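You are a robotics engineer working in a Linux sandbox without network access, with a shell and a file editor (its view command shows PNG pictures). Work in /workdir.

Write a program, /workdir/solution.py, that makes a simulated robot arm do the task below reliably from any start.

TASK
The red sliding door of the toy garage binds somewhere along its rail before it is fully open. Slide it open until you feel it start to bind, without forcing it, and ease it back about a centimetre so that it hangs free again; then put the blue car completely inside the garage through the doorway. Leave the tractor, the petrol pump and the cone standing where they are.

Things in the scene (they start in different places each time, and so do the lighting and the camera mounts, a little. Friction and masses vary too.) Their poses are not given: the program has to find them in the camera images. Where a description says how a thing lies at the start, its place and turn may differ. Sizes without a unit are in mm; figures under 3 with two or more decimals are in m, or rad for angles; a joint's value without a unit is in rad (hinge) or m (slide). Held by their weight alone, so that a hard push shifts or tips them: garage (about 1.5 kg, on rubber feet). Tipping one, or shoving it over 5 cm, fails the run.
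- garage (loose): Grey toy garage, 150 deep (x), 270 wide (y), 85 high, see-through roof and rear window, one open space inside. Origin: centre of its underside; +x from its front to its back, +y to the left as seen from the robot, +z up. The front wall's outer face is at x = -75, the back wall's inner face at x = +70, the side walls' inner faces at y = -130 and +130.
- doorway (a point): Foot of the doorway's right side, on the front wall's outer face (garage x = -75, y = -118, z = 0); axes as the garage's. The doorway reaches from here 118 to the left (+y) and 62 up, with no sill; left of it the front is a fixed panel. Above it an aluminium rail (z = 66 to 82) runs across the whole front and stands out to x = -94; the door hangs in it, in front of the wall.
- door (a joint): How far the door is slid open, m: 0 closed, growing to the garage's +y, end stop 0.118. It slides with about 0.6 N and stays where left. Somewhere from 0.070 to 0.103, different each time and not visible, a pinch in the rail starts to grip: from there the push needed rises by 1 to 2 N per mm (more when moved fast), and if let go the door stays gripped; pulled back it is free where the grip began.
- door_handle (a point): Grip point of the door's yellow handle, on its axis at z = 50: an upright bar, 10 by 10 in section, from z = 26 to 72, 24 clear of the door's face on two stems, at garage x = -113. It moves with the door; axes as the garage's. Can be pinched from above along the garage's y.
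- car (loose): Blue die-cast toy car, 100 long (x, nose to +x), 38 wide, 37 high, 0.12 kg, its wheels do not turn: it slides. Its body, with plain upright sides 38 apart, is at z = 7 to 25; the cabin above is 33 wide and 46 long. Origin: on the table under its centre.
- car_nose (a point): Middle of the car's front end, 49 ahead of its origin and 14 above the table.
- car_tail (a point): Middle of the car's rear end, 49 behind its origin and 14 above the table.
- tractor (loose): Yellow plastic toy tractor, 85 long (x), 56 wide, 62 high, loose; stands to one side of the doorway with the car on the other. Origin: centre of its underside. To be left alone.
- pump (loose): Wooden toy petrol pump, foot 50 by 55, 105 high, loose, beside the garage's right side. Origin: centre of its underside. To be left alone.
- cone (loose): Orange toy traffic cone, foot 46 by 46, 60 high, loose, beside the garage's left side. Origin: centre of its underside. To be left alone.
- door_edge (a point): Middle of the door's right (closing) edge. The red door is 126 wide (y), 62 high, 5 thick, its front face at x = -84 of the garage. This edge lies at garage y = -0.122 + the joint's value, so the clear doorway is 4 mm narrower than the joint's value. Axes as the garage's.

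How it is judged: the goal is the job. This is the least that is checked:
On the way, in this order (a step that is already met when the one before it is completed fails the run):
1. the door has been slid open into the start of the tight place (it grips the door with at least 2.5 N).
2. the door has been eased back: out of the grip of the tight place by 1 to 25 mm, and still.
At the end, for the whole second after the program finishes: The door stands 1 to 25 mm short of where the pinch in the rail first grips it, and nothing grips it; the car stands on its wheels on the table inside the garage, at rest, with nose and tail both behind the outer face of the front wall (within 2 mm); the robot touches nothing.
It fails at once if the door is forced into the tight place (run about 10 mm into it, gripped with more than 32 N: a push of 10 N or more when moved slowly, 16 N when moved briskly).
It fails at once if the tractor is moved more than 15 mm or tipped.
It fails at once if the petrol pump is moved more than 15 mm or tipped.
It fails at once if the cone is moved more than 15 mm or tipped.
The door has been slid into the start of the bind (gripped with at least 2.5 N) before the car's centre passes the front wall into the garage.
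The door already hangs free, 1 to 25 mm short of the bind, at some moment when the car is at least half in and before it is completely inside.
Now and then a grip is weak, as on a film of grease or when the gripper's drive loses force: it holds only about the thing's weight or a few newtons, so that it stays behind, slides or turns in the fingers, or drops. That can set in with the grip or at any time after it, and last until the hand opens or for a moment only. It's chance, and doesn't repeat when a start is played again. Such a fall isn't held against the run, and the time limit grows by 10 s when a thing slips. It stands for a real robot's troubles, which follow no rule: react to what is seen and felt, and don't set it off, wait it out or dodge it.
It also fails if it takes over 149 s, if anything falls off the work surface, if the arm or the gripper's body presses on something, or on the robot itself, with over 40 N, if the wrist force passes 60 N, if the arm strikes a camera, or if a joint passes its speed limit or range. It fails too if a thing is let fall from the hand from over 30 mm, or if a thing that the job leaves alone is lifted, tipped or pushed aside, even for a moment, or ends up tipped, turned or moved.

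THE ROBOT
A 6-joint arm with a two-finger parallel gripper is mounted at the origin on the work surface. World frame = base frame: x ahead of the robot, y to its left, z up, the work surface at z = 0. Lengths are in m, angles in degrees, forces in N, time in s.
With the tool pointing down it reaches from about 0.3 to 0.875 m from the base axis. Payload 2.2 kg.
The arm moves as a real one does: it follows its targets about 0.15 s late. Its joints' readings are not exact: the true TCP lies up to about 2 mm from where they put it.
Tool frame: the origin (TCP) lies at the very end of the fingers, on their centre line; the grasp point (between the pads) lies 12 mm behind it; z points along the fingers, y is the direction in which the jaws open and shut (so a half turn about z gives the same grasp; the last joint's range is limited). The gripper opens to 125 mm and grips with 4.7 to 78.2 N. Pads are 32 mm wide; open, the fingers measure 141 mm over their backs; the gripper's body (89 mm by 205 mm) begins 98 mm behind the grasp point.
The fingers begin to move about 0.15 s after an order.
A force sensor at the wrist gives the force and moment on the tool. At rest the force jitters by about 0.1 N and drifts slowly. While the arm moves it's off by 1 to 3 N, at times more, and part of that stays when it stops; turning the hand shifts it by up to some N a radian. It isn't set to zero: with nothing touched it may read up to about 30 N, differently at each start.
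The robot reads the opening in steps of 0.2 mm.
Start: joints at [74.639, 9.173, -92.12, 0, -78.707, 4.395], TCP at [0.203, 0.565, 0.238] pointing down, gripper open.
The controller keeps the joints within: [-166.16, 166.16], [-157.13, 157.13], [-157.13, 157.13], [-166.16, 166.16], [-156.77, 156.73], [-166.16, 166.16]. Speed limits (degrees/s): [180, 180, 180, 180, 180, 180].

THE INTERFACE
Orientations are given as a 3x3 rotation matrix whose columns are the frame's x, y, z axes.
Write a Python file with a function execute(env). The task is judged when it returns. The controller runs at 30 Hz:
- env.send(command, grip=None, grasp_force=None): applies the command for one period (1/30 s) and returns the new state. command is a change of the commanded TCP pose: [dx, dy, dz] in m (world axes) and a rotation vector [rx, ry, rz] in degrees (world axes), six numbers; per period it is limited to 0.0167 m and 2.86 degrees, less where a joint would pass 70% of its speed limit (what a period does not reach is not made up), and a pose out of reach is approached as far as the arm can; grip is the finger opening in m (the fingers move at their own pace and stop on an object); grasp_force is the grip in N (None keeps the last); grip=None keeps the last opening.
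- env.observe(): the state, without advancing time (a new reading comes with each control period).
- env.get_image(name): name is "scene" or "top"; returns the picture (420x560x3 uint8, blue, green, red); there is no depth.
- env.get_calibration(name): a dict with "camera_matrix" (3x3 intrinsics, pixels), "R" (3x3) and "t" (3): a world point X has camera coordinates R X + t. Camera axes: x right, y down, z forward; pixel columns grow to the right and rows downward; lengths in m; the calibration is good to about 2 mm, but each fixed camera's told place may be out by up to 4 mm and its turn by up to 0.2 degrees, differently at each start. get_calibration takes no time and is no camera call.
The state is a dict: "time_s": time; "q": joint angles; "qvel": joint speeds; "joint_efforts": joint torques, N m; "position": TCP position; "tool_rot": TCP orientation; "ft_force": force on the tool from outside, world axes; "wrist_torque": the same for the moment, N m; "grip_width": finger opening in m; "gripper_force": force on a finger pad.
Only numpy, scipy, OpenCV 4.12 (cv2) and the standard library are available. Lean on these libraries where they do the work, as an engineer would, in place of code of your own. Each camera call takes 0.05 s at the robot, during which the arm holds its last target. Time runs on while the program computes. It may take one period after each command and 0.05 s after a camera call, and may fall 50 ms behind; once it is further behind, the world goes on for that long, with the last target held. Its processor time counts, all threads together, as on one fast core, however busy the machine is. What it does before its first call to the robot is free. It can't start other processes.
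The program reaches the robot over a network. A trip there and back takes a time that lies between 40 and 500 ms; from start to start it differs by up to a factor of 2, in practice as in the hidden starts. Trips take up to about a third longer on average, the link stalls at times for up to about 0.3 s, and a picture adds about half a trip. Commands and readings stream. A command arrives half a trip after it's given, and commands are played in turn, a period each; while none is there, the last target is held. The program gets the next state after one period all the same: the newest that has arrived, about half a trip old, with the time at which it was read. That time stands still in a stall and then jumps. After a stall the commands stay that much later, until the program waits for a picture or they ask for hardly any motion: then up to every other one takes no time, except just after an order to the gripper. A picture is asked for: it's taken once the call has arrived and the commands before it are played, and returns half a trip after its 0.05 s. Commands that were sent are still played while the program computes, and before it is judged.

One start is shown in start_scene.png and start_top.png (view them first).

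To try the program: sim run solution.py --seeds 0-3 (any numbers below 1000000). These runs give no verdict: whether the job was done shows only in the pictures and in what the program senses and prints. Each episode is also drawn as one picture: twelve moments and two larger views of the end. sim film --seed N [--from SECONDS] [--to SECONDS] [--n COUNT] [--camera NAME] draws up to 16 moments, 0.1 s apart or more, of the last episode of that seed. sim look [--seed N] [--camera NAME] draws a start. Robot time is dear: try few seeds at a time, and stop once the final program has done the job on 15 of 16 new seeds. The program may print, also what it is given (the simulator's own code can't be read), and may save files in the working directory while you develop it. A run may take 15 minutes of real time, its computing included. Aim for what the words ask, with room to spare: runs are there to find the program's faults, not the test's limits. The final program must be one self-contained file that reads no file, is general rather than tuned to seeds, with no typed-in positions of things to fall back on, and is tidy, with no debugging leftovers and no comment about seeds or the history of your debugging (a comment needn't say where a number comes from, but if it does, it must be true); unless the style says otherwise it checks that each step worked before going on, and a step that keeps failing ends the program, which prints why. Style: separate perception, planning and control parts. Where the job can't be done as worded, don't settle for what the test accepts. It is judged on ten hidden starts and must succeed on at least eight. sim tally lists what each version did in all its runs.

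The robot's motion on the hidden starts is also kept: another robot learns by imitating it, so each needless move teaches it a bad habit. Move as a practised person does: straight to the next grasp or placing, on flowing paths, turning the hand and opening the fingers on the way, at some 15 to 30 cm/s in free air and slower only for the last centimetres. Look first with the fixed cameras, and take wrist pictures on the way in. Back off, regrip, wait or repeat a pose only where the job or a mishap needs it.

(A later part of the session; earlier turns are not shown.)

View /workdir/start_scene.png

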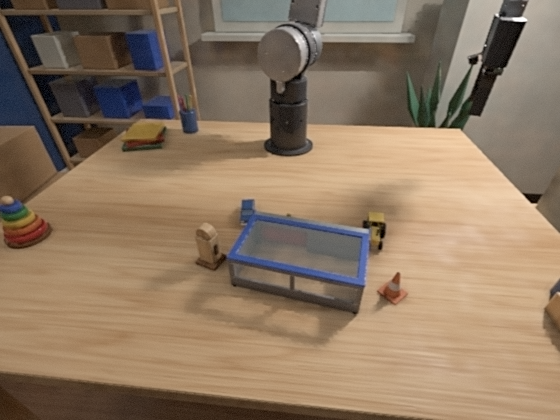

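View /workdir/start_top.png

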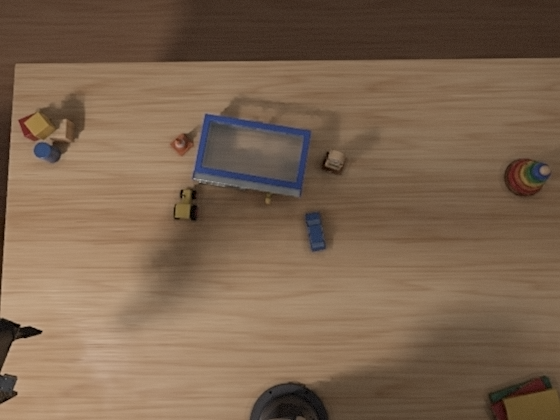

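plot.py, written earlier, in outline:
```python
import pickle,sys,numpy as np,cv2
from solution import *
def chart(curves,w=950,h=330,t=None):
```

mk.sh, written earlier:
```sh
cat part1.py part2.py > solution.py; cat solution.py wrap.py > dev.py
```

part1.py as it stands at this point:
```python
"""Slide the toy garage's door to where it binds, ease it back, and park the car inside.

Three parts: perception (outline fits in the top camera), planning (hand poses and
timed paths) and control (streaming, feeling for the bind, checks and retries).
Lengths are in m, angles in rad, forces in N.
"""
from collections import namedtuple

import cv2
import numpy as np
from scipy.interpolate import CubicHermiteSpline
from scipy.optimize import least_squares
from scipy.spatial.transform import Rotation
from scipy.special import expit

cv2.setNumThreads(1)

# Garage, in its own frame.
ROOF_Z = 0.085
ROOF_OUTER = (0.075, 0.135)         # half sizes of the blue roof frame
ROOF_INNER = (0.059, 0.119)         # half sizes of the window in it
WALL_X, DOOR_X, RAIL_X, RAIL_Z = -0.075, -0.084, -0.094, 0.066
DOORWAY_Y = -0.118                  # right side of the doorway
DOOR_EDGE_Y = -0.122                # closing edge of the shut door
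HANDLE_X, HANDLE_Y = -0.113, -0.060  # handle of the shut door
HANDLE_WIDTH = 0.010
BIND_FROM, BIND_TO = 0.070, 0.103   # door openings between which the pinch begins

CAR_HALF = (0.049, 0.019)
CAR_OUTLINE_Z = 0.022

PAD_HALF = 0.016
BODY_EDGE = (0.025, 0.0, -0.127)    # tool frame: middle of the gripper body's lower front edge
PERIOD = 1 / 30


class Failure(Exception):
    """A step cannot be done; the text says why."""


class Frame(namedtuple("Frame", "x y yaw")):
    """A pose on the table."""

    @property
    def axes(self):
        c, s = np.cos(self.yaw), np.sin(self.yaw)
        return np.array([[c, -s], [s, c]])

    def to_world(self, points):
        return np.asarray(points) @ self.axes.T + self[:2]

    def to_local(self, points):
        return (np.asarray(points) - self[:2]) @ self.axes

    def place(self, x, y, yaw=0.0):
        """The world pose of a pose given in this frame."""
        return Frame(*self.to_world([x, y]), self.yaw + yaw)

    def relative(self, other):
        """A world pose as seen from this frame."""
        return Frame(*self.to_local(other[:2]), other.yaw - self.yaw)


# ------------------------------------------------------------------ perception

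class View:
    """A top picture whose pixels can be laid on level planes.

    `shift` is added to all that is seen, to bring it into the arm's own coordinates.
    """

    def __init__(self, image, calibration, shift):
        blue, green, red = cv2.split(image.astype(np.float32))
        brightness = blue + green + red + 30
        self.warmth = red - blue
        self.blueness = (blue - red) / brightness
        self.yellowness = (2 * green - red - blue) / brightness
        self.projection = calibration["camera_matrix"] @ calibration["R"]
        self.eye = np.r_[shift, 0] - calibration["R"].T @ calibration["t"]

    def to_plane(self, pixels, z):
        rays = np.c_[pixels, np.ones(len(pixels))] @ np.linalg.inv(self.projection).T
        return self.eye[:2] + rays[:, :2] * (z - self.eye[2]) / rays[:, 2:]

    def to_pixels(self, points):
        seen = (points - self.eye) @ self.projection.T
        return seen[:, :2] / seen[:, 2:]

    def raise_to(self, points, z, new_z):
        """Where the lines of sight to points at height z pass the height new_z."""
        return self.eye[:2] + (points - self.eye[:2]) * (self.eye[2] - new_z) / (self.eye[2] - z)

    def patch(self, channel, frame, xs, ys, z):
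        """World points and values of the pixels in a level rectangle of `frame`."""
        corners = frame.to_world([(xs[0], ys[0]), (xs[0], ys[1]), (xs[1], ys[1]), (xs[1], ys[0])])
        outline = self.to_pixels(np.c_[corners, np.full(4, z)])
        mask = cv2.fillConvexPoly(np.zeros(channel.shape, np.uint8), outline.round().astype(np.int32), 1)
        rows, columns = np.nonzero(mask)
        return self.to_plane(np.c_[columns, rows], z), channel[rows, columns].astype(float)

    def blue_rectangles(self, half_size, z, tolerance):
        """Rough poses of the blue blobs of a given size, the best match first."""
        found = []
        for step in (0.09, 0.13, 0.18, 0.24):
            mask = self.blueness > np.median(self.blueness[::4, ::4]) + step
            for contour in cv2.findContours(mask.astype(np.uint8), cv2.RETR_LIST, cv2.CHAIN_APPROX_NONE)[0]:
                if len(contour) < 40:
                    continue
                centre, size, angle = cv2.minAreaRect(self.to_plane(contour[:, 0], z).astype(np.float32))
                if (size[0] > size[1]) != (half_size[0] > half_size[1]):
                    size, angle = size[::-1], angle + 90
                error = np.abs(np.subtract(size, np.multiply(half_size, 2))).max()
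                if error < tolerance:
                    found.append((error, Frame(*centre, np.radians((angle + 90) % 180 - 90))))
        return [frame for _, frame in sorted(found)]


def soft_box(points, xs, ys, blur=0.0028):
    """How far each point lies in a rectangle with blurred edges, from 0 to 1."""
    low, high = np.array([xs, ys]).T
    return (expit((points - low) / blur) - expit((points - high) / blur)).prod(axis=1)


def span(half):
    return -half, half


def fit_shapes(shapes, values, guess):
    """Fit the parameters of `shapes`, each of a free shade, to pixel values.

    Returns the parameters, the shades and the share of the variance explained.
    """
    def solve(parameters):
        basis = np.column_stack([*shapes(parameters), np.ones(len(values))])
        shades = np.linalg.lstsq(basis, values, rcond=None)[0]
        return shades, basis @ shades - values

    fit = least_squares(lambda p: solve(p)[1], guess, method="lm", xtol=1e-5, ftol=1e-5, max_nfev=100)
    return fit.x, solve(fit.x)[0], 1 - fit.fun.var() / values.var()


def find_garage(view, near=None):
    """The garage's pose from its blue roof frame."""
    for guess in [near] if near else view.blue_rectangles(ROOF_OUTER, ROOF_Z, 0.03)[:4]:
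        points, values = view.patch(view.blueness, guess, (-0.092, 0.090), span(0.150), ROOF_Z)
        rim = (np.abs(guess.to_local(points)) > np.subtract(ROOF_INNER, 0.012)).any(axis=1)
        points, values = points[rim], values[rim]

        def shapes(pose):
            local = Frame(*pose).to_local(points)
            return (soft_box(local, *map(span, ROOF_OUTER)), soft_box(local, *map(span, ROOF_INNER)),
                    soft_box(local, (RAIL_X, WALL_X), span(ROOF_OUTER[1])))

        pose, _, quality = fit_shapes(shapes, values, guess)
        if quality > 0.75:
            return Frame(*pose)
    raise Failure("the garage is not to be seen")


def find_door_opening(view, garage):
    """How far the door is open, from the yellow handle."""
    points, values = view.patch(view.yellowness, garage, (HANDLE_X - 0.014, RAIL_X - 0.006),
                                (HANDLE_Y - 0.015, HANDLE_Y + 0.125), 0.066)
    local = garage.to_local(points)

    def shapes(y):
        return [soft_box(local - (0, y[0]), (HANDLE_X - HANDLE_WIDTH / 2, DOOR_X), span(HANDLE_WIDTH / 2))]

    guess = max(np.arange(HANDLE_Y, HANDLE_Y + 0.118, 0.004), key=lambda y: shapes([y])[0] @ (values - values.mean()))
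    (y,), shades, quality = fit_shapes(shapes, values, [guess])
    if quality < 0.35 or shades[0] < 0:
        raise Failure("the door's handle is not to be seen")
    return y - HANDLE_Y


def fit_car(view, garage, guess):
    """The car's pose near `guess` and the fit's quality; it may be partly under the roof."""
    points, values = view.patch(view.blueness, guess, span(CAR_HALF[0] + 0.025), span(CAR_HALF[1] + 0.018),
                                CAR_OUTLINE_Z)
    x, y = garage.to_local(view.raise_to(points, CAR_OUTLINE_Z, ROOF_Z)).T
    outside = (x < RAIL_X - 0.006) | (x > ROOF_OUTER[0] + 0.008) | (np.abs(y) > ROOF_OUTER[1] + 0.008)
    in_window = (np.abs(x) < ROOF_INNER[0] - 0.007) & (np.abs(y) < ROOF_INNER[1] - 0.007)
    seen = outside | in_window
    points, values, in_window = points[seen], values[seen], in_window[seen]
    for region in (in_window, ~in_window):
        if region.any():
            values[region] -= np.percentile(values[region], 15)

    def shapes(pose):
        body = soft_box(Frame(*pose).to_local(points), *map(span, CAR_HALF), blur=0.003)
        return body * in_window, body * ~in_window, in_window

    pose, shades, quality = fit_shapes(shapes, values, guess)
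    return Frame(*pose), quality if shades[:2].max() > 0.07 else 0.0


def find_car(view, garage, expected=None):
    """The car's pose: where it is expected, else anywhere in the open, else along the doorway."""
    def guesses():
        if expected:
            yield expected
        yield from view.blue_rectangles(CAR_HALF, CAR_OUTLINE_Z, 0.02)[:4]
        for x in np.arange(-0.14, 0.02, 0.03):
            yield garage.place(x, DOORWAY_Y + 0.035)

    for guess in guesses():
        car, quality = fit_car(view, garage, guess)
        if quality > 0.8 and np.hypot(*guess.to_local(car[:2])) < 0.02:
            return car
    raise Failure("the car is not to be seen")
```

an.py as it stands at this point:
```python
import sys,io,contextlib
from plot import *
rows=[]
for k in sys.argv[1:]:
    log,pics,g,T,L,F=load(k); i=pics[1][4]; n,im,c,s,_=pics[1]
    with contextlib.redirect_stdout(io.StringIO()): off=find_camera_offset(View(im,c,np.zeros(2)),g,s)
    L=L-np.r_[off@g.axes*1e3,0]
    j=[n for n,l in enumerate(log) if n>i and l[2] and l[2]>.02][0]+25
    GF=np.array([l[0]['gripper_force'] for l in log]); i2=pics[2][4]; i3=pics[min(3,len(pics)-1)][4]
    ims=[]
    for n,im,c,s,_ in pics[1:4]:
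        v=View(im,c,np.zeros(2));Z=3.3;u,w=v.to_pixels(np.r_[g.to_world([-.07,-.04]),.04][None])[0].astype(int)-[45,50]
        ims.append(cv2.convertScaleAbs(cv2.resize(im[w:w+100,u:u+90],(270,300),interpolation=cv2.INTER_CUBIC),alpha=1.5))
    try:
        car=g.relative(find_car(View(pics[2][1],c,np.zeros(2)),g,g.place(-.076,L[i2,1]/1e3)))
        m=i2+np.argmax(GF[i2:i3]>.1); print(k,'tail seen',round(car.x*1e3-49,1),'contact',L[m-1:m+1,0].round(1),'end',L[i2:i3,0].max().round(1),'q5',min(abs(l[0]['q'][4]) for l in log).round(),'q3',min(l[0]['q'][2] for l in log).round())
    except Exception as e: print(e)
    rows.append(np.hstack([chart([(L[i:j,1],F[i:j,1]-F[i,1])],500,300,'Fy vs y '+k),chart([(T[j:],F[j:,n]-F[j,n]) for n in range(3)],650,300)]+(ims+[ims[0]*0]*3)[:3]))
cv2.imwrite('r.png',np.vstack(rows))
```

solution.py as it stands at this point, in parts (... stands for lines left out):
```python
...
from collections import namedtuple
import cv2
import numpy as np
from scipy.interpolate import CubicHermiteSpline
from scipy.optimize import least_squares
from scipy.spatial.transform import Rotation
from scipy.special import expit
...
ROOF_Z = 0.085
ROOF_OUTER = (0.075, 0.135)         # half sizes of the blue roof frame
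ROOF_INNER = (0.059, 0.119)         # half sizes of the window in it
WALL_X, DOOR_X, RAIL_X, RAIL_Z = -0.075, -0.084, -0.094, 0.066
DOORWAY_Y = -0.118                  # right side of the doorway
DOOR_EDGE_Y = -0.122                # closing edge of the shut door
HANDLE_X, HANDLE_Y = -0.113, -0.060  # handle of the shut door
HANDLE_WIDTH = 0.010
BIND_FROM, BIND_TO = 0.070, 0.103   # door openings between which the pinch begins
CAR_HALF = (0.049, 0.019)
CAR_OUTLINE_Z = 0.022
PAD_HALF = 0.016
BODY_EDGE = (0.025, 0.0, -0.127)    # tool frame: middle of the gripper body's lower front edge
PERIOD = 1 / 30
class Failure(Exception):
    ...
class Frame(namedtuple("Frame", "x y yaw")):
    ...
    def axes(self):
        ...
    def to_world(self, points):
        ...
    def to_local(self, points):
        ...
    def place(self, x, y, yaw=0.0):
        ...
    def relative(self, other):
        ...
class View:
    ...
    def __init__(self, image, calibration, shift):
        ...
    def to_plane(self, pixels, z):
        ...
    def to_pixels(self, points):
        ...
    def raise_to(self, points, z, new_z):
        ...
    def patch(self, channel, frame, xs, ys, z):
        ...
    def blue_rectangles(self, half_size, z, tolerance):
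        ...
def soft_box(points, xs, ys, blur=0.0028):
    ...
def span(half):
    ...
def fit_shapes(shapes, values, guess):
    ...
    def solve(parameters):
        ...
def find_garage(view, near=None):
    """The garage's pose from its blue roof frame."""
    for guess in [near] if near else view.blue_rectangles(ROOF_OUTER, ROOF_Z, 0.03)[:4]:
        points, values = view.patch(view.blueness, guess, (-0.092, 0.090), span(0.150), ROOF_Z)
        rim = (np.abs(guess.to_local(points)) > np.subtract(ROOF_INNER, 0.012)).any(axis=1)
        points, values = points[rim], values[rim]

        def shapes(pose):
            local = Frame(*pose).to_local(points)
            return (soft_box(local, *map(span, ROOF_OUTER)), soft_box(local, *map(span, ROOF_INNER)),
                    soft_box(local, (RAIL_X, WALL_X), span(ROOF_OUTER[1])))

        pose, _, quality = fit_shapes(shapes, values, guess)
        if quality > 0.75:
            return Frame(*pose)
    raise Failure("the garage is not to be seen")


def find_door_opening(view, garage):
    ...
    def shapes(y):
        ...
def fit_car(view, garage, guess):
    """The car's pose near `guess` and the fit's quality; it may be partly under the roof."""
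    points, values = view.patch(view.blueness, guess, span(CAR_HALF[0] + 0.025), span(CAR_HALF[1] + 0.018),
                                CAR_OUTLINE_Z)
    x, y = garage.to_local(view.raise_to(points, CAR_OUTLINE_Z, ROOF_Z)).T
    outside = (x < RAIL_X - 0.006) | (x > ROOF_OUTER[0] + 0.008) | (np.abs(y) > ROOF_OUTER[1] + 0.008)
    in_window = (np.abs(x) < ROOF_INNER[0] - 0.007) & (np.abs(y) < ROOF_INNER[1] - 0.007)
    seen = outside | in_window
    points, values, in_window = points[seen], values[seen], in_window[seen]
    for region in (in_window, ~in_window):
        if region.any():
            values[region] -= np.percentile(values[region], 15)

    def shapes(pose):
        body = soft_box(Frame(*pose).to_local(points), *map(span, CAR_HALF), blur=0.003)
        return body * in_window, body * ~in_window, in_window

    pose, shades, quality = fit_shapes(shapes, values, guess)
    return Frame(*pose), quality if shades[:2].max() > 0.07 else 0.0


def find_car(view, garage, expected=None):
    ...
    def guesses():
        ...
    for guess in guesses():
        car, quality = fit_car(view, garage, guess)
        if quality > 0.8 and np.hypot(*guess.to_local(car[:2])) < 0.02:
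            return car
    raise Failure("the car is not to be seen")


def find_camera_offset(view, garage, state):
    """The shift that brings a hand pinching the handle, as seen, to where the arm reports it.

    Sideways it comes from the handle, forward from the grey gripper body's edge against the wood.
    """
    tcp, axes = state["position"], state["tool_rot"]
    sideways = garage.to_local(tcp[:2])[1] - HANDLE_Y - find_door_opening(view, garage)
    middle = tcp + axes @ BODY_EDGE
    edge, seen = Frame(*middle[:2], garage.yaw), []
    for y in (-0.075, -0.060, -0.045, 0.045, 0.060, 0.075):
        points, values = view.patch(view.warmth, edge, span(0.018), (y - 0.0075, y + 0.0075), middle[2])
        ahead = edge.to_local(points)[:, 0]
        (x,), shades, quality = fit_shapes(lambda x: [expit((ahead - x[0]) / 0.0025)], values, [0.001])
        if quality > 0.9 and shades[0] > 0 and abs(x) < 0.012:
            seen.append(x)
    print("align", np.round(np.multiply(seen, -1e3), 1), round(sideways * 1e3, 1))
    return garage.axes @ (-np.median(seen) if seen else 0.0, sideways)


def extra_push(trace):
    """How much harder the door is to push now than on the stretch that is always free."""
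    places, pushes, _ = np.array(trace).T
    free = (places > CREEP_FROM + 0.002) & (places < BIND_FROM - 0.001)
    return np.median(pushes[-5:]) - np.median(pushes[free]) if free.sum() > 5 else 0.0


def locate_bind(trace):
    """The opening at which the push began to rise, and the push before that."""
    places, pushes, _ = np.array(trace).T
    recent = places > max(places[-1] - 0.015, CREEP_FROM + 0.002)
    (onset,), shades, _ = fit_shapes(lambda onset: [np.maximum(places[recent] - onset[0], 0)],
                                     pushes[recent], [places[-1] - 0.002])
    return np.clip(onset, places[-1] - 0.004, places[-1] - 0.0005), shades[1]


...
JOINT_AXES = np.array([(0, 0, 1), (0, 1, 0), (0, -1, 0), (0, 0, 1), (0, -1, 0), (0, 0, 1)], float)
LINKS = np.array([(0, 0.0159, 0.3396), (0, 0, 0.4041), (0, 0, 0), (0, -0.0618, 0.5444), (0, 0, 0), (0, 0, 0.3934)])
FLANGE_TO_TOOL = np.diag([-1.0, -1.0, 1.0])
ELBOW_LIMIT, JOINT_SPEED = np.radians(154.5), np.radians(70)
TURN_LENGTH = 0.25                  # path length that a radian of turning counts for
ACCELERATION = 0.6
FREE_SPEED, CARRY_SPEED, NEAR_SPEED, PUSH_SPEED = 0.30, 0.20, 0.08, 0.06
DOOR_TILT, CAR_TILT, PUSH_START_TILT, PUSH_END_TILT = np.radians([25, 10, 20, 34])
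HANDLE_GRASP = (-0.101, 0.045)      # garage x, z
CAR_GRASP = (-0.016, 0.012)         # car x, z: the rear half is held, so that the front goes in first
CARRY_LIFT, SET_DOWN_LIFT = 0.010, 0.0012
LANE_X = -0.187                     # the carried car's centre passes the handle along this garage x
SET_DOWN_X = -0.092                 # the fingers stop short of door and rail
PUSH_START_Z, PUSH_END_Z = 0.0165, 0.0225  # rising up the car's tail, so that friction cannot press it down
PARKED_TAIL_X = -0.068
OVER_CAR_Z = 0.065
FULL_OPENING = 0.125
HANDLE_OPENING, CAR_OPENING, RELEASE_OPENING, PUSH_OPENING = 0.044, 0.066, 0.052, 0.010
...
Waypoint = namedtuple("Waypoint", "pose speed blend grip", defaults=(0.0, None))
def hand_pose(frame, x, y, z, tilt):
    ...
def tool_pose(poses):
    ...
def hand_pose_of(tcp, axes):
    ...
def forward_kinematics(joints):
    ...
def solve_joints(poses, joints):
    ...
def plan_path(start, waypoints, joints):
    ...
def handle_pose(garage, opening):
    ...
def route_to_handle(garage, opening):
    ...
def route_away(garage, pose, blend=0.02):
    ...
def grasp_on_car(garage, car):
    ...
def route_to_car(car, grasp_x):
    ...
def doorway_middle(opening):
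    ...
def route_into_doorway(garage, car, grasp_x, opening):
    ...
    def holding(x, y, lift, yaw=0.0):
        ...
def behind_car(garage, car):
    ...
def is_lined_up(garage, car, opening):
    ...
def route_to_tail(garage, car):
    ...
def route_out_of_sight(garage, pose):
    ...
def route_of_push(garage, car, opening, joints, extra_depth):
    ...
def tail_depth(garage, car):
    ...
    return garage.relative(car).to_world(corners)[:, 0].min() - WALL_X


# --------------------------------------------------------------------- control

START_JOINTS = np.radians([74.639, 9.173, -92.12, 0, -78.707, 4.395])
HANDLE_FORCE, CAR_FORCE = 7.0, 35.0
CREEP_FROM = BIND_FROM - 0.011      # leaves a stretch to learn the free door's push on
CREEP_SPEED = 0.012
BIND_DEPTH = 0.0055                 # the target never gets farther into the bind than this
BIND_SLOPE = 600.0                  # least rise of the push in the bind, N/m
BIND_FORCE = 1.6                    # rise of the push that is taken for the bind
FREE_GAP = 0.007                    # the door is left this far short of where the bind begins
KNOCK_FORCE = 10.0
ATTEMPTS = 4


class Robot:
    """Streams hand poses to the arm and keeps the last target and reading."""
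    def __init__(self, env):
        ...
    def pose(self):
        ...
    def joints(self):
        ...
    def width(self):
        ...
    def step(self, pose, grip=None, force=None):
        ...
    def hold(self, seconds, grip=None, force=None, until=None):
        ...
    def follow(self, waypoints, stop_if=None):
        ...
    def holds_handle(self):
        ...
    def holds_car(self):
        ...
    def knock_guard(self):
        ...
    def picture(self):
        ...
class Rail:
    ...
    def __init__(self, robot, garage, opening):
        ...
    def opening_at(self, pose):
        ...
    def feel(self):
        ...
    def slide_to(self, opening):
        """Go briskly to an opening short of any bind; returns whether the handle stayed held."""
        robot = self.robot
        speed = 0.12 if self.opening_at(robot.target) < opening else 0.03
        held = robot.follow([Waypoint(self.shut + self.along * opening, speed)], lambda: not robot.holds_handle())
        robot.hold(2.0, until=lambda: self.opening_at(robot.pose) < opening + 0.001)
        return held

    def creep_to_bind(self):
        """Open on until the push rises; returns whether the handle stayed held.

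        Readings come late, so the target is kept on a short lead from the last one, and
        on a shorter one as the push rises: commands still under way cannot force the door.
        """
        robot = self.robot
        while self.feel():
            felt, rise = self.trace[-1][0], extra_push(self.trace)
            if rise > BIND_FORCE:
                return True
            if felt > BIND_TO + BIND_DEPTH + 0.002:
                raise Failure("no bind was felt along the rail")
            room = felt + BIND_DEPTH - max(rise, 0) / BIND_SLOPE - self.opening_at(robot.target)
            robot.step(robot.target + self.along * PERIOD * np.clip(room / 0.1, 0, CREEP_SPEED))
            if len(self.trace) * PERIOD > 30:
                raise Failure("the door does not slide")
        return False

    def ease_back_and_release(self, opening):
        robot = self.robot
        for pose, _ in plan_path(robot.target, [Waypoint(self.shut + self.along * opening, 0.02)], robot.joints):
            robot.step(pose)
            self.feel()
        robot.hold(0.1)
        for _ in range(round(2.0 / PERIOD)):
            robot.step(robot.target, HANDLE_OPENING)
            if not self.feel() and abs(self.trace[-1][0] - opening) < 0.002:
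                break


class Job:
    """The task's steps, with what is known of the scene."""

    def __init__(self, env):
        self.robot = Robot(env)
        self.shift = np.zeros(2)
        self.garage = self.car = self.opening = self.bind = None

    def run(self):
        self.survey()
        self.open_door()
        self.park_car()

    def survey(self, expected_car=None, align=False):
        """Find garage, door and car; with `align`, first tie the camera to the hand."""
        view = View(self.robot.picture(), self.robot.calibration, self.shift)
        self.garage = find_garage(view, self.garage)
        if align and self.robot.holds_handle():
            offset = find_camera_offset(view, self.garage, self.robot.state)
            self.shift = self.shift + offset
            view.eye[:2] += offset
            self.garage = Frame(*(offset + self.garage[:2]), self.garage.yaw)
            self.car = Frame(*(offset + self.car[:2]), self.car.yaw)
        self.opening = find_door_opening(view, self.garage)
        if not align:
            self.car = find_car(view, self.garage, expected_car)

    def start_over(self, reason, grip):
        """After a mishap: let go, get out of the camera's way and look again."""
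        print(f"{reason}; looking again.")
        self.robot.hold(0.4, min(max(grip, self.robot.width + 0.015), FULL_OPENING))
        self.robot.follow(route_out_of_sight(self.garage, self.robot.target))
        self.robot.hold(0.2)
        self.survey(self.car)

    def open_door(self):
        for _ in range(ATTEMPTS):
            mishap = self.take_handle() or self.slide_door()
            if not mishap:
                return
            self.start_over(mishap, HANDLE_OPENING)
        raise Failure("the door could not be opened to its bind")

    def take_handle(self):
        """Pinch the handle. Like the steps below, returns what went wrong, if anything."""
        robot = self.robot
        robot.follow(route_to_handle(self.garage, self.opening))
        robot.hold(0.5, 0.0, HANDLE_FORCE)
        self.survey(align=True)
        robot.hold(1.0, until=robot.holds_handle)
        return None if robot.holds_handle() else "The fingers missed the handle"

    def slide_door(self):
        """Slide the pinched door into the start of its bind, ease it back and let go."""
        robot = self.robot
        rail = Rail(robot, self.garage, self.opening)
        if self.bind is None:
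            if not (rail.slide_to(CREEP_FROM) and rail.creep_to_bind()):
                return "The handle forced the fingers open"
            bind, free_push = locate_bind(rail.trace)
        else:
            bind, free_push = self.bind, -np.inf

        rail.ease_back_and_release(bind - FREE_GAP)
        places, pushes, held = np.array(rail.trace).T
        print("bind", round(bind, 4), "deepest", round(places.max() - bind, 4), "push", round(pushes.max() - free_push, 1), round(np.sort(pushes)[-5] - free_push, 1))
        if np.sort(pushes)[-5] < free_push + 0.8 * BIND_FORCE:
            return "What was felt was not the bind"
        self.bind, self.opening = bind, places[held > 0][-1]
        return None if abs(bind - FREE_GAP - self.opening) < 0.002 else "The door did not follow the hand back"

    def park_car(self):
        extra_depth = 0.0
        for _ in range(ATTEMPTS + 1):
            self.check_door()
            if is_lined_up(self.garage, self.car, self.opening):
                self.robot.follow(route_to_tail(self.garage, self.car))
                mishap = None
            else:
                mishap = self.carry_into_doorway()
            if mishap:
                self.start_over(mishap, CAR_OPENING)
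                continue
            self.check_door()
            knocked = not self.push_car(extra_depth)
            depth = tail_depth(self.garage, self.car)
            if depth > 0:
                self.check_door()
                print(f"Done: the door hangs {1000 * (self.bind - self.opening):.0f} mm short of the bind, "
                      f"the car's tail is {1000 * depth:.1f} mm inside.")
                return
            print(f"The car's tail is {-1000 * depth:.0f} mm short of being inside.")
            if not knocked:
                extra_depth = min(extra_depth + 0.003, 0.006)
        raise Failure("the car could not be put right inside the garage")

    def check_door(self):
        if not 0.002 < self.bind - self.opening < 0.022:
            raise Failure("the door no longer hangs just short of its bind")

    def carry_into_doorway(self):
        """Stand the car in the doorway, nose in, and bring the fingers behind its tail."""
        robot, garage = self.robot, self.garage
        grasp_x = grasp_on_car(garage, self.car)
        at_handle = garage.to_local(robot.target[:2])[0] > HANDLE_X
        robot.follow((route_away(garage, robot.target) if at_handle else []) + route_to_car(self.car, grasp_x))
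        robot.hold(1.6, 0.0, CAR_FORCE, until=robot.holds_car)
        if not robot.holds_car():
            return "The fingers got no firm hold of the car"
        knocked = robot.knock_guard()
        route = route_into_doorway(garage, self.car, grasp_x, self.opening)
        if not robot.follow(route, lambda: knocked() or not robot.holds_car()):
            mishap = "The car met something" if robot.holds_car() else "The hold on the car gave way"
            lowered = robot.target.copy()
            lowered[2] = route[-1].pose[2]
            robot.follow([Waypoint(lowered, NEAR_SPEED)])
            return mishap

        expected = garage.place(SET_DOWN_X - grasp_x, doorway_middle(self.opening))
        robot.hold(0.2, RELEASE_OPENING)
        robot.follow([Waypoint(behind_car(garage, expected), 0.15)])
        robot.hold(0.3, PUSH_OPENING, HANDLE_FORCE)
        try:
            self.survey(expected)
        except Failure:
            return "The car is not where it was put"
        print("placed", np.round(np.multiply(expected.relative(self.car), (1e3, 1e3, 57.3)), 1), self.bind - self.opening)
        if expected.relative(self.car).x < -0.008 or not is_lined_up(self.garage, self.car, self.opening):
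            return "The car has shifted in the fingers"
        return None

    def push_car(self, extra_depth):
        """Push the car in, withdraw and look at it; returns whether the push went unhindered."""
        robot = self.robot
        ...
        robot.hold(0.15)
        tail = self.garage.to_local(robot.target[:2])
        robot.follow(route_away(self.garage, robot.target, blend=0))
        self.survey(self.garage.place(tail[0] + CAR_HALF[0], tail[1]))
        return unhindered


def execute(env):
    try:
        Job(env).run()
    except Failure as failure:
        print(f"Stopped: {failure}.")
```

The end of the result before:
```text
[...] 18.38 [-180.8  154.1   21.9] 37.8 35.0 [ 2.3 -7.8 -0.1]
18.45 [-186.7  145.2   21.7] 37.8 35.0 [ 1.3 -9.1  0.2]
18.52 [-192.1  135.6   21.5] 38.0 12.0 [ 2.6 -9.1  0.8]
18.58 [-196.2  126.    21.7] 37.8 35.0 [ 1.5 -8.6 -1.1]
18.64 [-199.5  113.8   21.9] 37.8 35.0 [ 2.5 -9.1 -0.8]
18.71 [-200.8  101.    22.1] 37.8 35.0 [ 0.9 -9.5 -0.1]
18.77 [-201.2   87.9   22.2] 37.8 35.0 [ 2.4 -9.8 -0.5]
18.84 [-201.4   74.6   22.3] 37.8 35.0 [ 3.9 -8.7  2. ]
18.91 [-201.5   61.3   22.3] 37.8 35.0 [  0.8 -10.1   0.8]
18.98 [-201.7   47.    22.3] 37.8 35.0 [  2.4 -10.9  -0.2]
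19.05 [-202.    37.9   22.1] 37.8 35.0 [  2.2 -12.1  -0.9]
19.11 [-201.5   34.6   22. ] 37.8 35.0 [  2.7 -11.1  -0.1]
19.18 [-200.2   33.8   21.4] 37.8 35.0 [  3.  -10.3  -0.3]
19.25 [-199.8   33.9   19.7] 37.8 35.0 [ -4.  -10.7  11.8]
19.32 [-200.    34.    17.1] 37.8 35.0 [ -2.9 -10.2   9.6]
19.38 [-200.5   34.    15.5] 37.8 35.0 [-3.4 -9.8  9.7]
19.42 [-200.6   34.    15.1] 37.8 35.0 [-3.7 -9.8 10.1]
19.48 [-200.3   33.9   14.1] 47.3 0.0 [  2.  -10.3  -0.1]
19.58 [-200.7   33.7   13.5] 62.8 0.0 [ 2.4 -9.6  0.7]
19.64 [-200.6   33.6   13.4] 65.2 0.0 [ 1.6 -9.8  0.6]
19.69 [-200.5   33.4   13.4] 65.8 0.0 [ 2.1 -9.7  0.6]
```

```bash
cd /workdir; python3 - <<'E'
s=open('part1.py').read()
s=s.replace("Three parts: perception (outline fits in the top camera), planning (hand poses and\ntimed paths) and control (streaming, feeling for the bind, checks and retries).","Three parts: perception (outline fits in the top camera, the bind in the wrist force),\nplanning (hand poses and timed paths) and control (streaming, checks and retries).")
s=s.replace("the pinch begins\n","the pinch begins\nFREE_STRETCH = (0.061, 0.069)       # door openings on which the free door's push is learnt\n")
open('part1.py','w').write(s)
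s=open('part2.py').read()
s=s.replace('''    print("align", np.round(np.multiply(seen, -1e3), 1), round(sideways * 1e3, 1))\n''','')
s=s.replace("(places > CREEP_FROM + 0.002) & (places < BIND_FROM - 0.001)","(places > FREE_STRETCH[0]) & (places < FREE_STRETCH[1])").replace("0.015, CREEP_FROM + 0.002)","0.015, FREE_STRETCH[0])")
s=s.replace("CREEP_FROM = BIND_FROM - 0.011      # leaves a stretch to learn the free door's push on","CREEP_FROM = FREE_STRETCH[0] - 0.002")
s=s.replace("# least rise of the push in the bind, N/m","# rise of the push in the bind at a creep, N/m")
s=s.replace("FREE_GAP = 0.007                    # the door is left this far short of where the bind begins","FREE_GAP = 0.009                    # the hand is sent back to this far short of the bind")
s=s.replace("room = felt + BIND_DEPTH - max(rise, 0) / BIND_SLOPE - self.opening_at(robot.target)","last_free = max(felt - max(rise, 0) / BIND_SLOPE, BIND_FROM - 0.003)\n            room = last_free + BIND_DEPTH - self.opening_at(robot.target)")
s=s.replace("robot.hold(2.0, until=lambda: self.opening_at(robot.pose) < opening + 0.001)","robot.hold(2.0, until=lambda: self.opening_at(robot.pose) < opening + 0.002)")
s=s.replace("abs(self.trace[-1][0] - opening) < 0.002:","abs(self.trace[-1][0] - opening) < 0.004:")
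s=s.replace('''    def ease_back_and_release(self, opening):
''','''    def ease_and_release(self, opening):
        """Move gently to an opening and let go; returns the last opening at which the handle was held."""
''').replace('''                break


class Job''','''                break
        return max(((i, place) for i, (place, _, held) in enumerate(self.trace) if held), default=(0, np.nan))[1]


class Job''')
s=s.replace("        return max(((i, place) for i, (place, _, held) in enumerate(self.trace) if held), default=(0, np.nan))[1]","        return next((place for place, _, held in reversed(self.trace) if held), np.nan)")
a=s.index('class Job:'); b=s.index('def execute')
s=s[:a]+'''class Job:
    """The task's steps, with what is known of the scene. A step returns what went wrong, if anything."""

    def __init__(self, env):
        self.robot = Robot(env)
        self.shift = np.zeros(2)
        self.garage = self.car = self.opening = self.bind = None
        self.extra_depth = 0.0

    def run(self):
        self.survey()
        tries = Counter()
        while not (self.door_hangs_free() and tail_depth(self.garage, self.car) > 0):
            if not self.door_hangs_free():
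                step, grip = self.open_door, HANDLE_OPENING
            elif is_lined_up(self.garage, self.car, self.opening):
                step, grip = self.push_car_in, CAR_OPENING
            else:
                step, grip = self.carry_into_doorway, CAR_OPENING
            tries[step] += 1
            if tries[step] > ATTEMPTS:
                raise Failure(f"the step {step.__name__} keeps failing")
            mishap = step()
            if mishap:
                print(f"{mishap}; looking again.")
                self.stand_back(grip)
        print(f"Done: the door hangs {1000 * (self.bind - self.opening):.0f} mm short of its bind, "
              f"the car's tail is {1000 * tail_depth(self.garage, self.car):.0f} mm inside.")

    def door_hangs_free(self):
        return self.bind is not None and 0.002 < self.bind - self.opening < 0.020

    def look(self):
        view = View(self.robot.picture(), self.robot.calibration, self.shift)
        self.garage = find_garage(view, self.garage)
        self.opening = find_door_opening(view, self.garage)
        return view

    def survey(self, expected_car=None):
        view = self.look()
        self.car = find_car(view, self.garage, expected_car)

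    def stand_back(self, grip):
        """After a mishap: let go, get out of the camera's way and look again."""
        robot = self.robot
        robot.hold(0.4, min(max(grip, robot.width + 0.015), FULL_OPENING))
        robot.follow(route_out_of_sight(self.garage, robot.target))
        robot.hold(0.2)
        self.survey(self.car)

    def way_out(self):
        """Waypoints that clear the garage's front, if the hand is at it."""
        at_front = self.garage.to_local(self.robot.target[:2])[0] > HANDLE_X - 0.03
        return route_away(self.garage, self.robot.target) if at_front else []

    def open_door(self):
        """Pinch the handle, slide the door into the start of its bind, ease it back and let go."""
        robot = self.robot
        robot.follow(self.way_out() + route_to_handle(self.garage, self.opening))
        robot.hold(0.5, 0.0, HANDLE_FORCE)
        view = self.look()
        if not robot.holds_handle():
            return "The fingers missed the handle"
        offset = find_camera_offset(view, self.garage, self.opening, robot.state)
        self.shift = self.shift + offset
        self.garage, self.car = (Frame(*(offset + frame[:2]), frame.yaw) for frame in (self.garage, self.car))

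        rail = Rail(robot, self.garage, self.opening)
        if self.bind is not None:
            self.opening = rail.ease_and_release(self.bind - FREE_GAP)
        elif rail.slide_to(CREEP_FROM) and rail.creep_to_bind():
            bind, free_push = locate_bind(rail.trace)
            self.opening = rail.ease_and_release(bind - FREE_GAP)
            if sum(push > free_push + 0.8 * BIND_FORCE for _, push, _ in rail.trace) < 6:
                return "The push did not go on rising, so that was not the bind"
            self.bind = bind
        else:
            return "The hold on the handle gave way"
        return None if self.bind - self.opening > FREE_GAP / 2 else "The door did not follow the hand back"

    def carry_into_doorway(self):
        """Stand the car in the doorway, nose in, and bring the fingers behind its tail."""
        robot, garage = self.robot, self.garage
        grasp_x = grasp_on_car(garage, self.car)
        robot.follow(self.way_out() + route_to_car(self.car, grasp_x))
        robot.hold(1.6, 0.0, CAR_FORCE, until=robot.holds_car)
        if not robot.holds_car():
            return "The fingers got no firm hold of the car"

        knocked = robot.knock_guard()
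        route = route_into_doorway(garage, self.car, grasp_x, self.opening)
        if not robot.follow(route, lambda: knocked() or not robot.holds_car()):
            lowered = robot.target.copy()
            lowered[2] = route[-1].pose[2]
            robot.follow([Waypoint(lowered, NEAR_SPEED)])
            return "The car slipped or met something on the way"

        self.car = expected = garage.place(SET_DOWN_X - grasp_x, doorway_middle(self.opening))
        robot.hold(0.2, RELEASE_OPENING)
        robot.follow([Waypoint(behind_car(garage, expected), 0.15)])
        robot.hold(0.3, PUSH_OPENING, HANDLE_FORCE)
        try:
            self.survey(expected)
        except Failure:
            return "The car is not where it was put"
        if expected.relative(self.car).x < -0.008 or not is_lined_up(self.garage, self.car, self.opening):
            return "The car has shifted in the fingers"
        return None

    def push_car_in(self):
        """Push the car's tail past the front wall, withdraw and look at it."""
        robot, garage = self.robot, self.garage
        if robot.target[2] > PUSH_END_Z:
            robot.follow(self.way_out() + route_to_tail(garage, self.car))
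        route = route_of_push(garage, self.car, self.opening, robot.joints, self.extra_depth)
        unhindered = robot.follow(route, robot.knock_guard())
        robot.hold(0.15)
        tail_x, tail_y = garage.to_local(robot.target[:2])
        robot.follow(route_away(garage, robot.target, blend=0))
        self.survey(garage.place(tail_x + CAR_HALF[0], tail_y))
        if tail_depth(self.garage, self.car) <= 0:
            print("The car is not right inside yet.")
            if unhindered:
                self.extra_depth = min(self.extra_depth + 0.002, 0.004)
        return None


'''+s[b:]
s=s.replace("def find_camera_offset(view, garage, state):","def find_camera_offset(view, garage, opening, state):").replace("- HANDLE_Y - find_door_opening(view, garage)","- HANDLE_Y - opening")
open('part2.py','w').write(s)
s=open('part1.py').read().replace("import namedtuple","import Counter, namedtuple");open('part1.py','w').write(s)
s=open('an.py').read().replace("find_camera_offset(View(im,c,np.zeros(2)),g,s)","find_camera_offset(View(im,c,np.zeros(2)),g,find_door_opening(View(im,c,np.zeros(2)),g),s)");open('an.py','w').write(s)
E
sh mk.sh
cat > inj.py <<'E'

# fault injection for testing the recovery paths
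_send=_Log.send
def _faulty(s,c,grip=None,grasp_force=None):
    d=s.__dict__; d.setdefault('n',0); d.setdefault('phase',None); d.setdefault('on',False); d.setdefault('plan',dict(PLAN))
    if grip==0.0: s.phase='car' if grasp_force>20 else 'door'; s.n=0
    elif grip is not None: s.phase=None; s.on=False
    s.n+=1
    q=s.plan.get(s.phase)
    if q and s.n==q[0]: s.plan[s.phase]=q[1:]; s.on=True; print('inject',s.phase,s.e.observe()['time_s'])
    if s.on: grip=0.046 if s.phase=='car' else 0.03
    return _send(s,c,grip,grasp_force)
_Log.send=_faulty
E
(cat dev.py; echo "PLAN={'door':[110],'car':[35,48]}"; cat inj.py) > devA.py; (cat dev.py; echo "PLAN={'car':[62]}"; cat inj.py) > devB.py
sim run devA.py --seeds 11-11; sim run devB.py --seeds 12-12; ls -t pics | head -2
```

```text
seed 11: ran (49.69 s, 0.12 s of it while the program computed)
  peaks (forces smoothed over 0.04 s; joint_speed as a share of its limit): {'wrist_N': 14.1, 'joint_speed': 0.35}
  printed:
    inject door 9.5917
    The hold on the handle gave way; looking again.
    inject car 34.075
    inject car 34.4833
    The car slipped or met something on the way; looking again.
    Done: the door hangs 11 mm short of its bind, the car's tail is 3 mm inside.
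    log 11
seed 11 drawn, picture: /workdir/pics/film_25_11.png
1 run
seed 12: ran (32.5 s, 0.12 s of it while the program computed)
  peaks (forces smoothed over 0.04 s; joint_speed as a share of its limit): {'wrist_N': 13.52, 'joint_speed': 0.37}
  printed:
    inject car 15.7583
    The car slipped or met something on the way; looking again.
    The car is not right inside yet.
    Done: the door hangs 9 mm short of its bind, the car's tail is 1 mm inside.
    log 12
seed 12 drawn, picture: /workdir/pics/film_26_12.png
1 run
film_26_12.png
film_25_11.png
```

View /workdir/pics/film_26_12.png

```bash
cd /workdir; python3 plot.py 12
```

View /workdir/r.png

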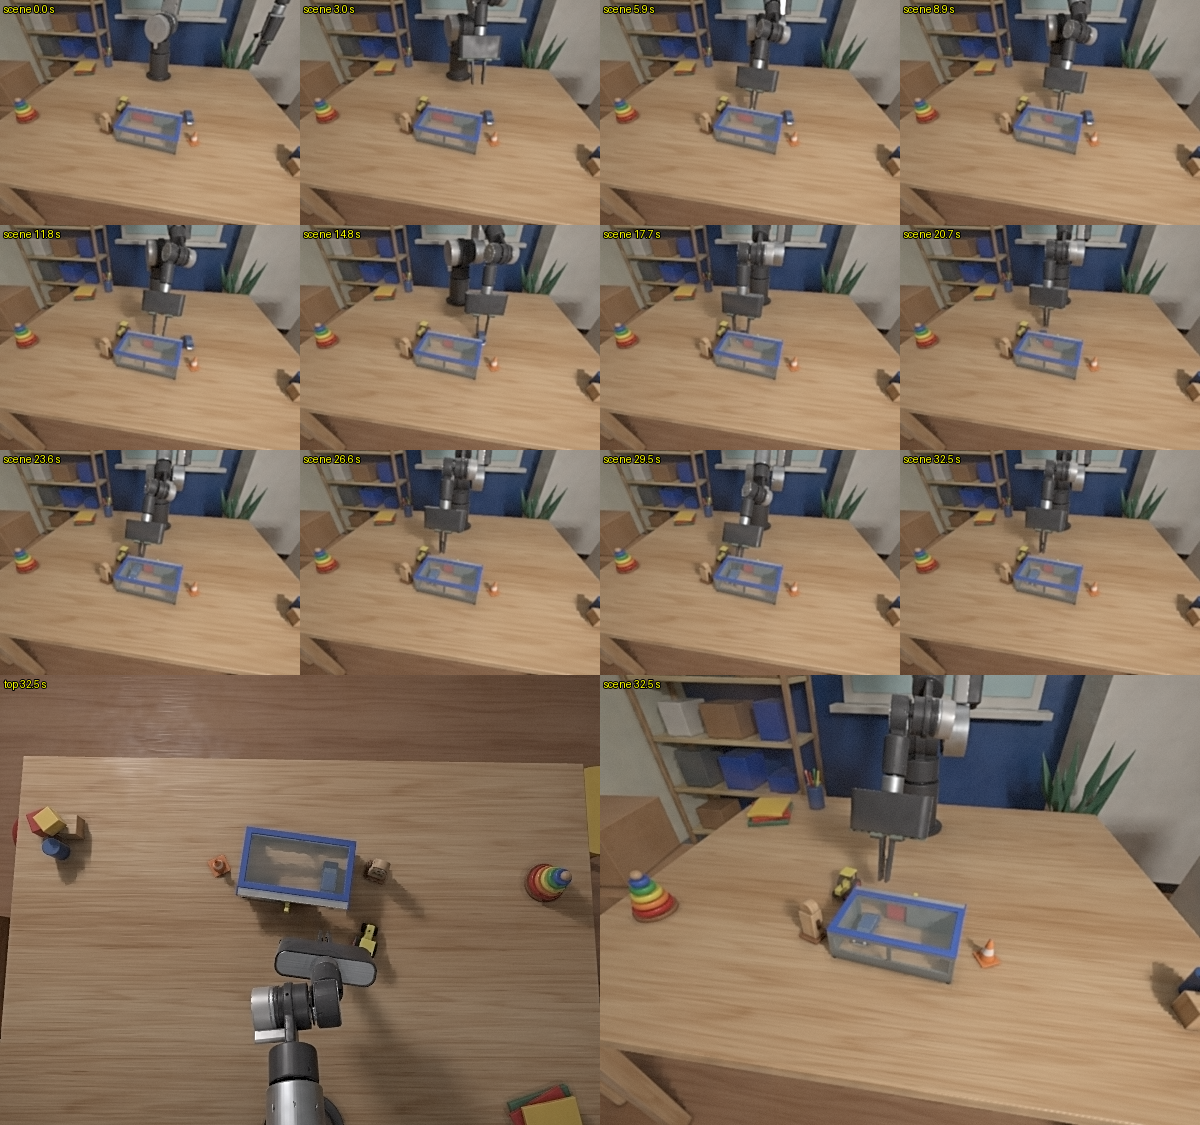

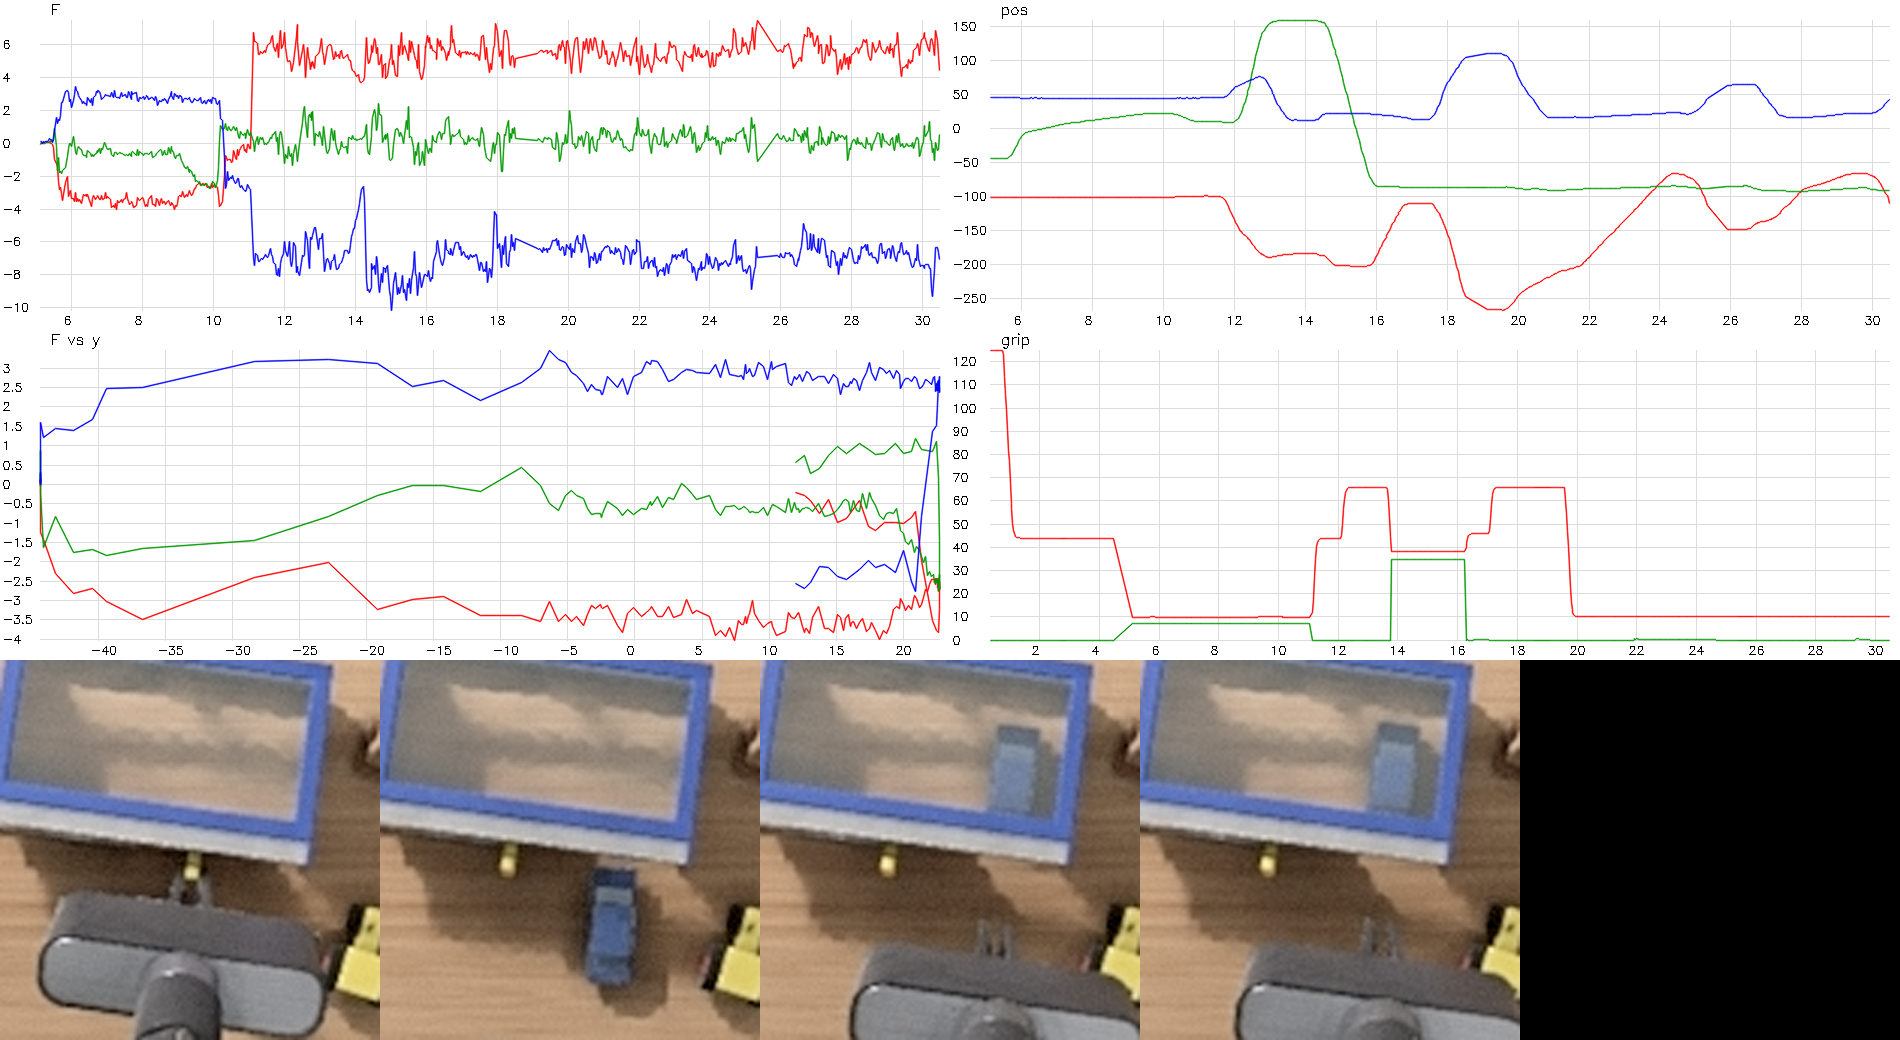

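```bash
cd /workdir; cat > p6.py <<'E'
from plot import *
import solution as S, inspect
src=inspect.getsource(S.fit_car)
ends=src.replace('''        body = soft_box(Frame(*pose).to_local(points), *map(span, CAR_HALF), blur=0.003)
        return body * in_window, body * ~in_window, in_window''','''        local=Frame(*pose).to_local(points)
        body = soft_box(local, *map(span, CAR_HALF), blur=0.003)
        roof = soft_box(local, span(RR), span(CAR_HALF[1]), blur=0.003)
        return body * in_window, body * ~in_window, roof*in_window, roof*~in_window, in_window''')
V={'base':src,'lin':src.replace('view.blueness','-view.warmth/300'),'ends20':ends.replace('RR','.02'),'ends12':ends.replace('RR','.012'),'lin ends':ends.replace('RR','.02').replace('view.blueness','-view.warmth/300')}
res={n:[] for n in V}
for k in range(2,13):
    log,pics,g,T,L,F=load(k); n,im,c,s,_=pics[1]; v=View(im,c,np.zeros(2))
    off=find_camera_offset(v,g,find_door_opening(v,g),s); L=L-np.r_[off@g.axes*1e3,0]
    m=np.argmax(L[:,0]*1+(L[:,2]>30)*-1e3); v=View(pics[-1][1],c,np.zeros(2)); g=find_garage(v,g)
    for n,t in V.items():
        d=dict(S.__dict__); exec(t,d); car,q=d['fit_car'](v,g,g.place(L[m,0]/1e3+.049,L[m,1]/1e3)); r=g.relative(car)
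        res[n].append((r.x*1e3-49-L[m,0],q,np.degrees(r.yaw)))
for n in V: print(n,*np.round(res[n],2).T,sep='\n  ')
E
python3 p6.py
```

```text
base
  [-2.59 -3.63 -2.84 -3.65 -2.94 -1.64 -1.24 -1.53 -3.35 -4.17 -7.47]
  [0.95 0.95 0.94 0.89 0.91 0.96 0.93 0.94 0.92 0.94 0.91]
  [ 1.31  0.48  1.49  0.68  0.02  1.58  0.82 -1.32  0.4   1.24  2.55]
lin
  [-2.49 -3.44 -2.74 -3.57 -2.66 -1.46 -0.9  -1.4  -3.21 -4.08 -8.2 ]
  [0.92 0.92 0.89 0.86 0.87 0.94 0.86 0.91 0.89 0.91 0.89]
  [ 1.05  0.22  1.08  0.42 -0.27  1.5   0.46 -1.67  0.04  1.01  2.26]
ends20
  [-2.32 -3.4  -2.56 -3.28 -2.67 -1.33 -1.81 -1.31 -3.12 -3.91 -5.  ]
  [0.95 0.95 0.94 0.93 0.91 0.96 0.94 0.94 0.93 0.94 0.93]
  [ 1.19  0.4   1.49  0.85  0.04  1.37  0.21 -1.3   0.21  1.17  2.59]
ends12
  [-2.35 -3.41 -2.57 -3.31 -2.71 -1.35 -1.66 -1.33 -3.14 -3.93 -5.85]
  [0.95 0.95 0.94 0.93 0.91 0.96 0.93 0.94 0.93 0.94 0.92]
  [ 1.32  0.37  1.51  0.64  0.04  1.59  0.87 -1.34  0.42  1.26  2.64]
lin ends
  [-2.28 -3.24 -2.5  -2.87 -2.43 -1.14 -1.56 -1.21 -3.   -3.85 -4.97]
  [0.92 0.92 0.89 0.9  0.87 0.94 0.86 0.91 0.89 0.91 0.91]
  [ 0.99  0.18  1.07  0.49 -0.27  1.24 -0.22 -0.25 -0.11  1.07  2.32]
```

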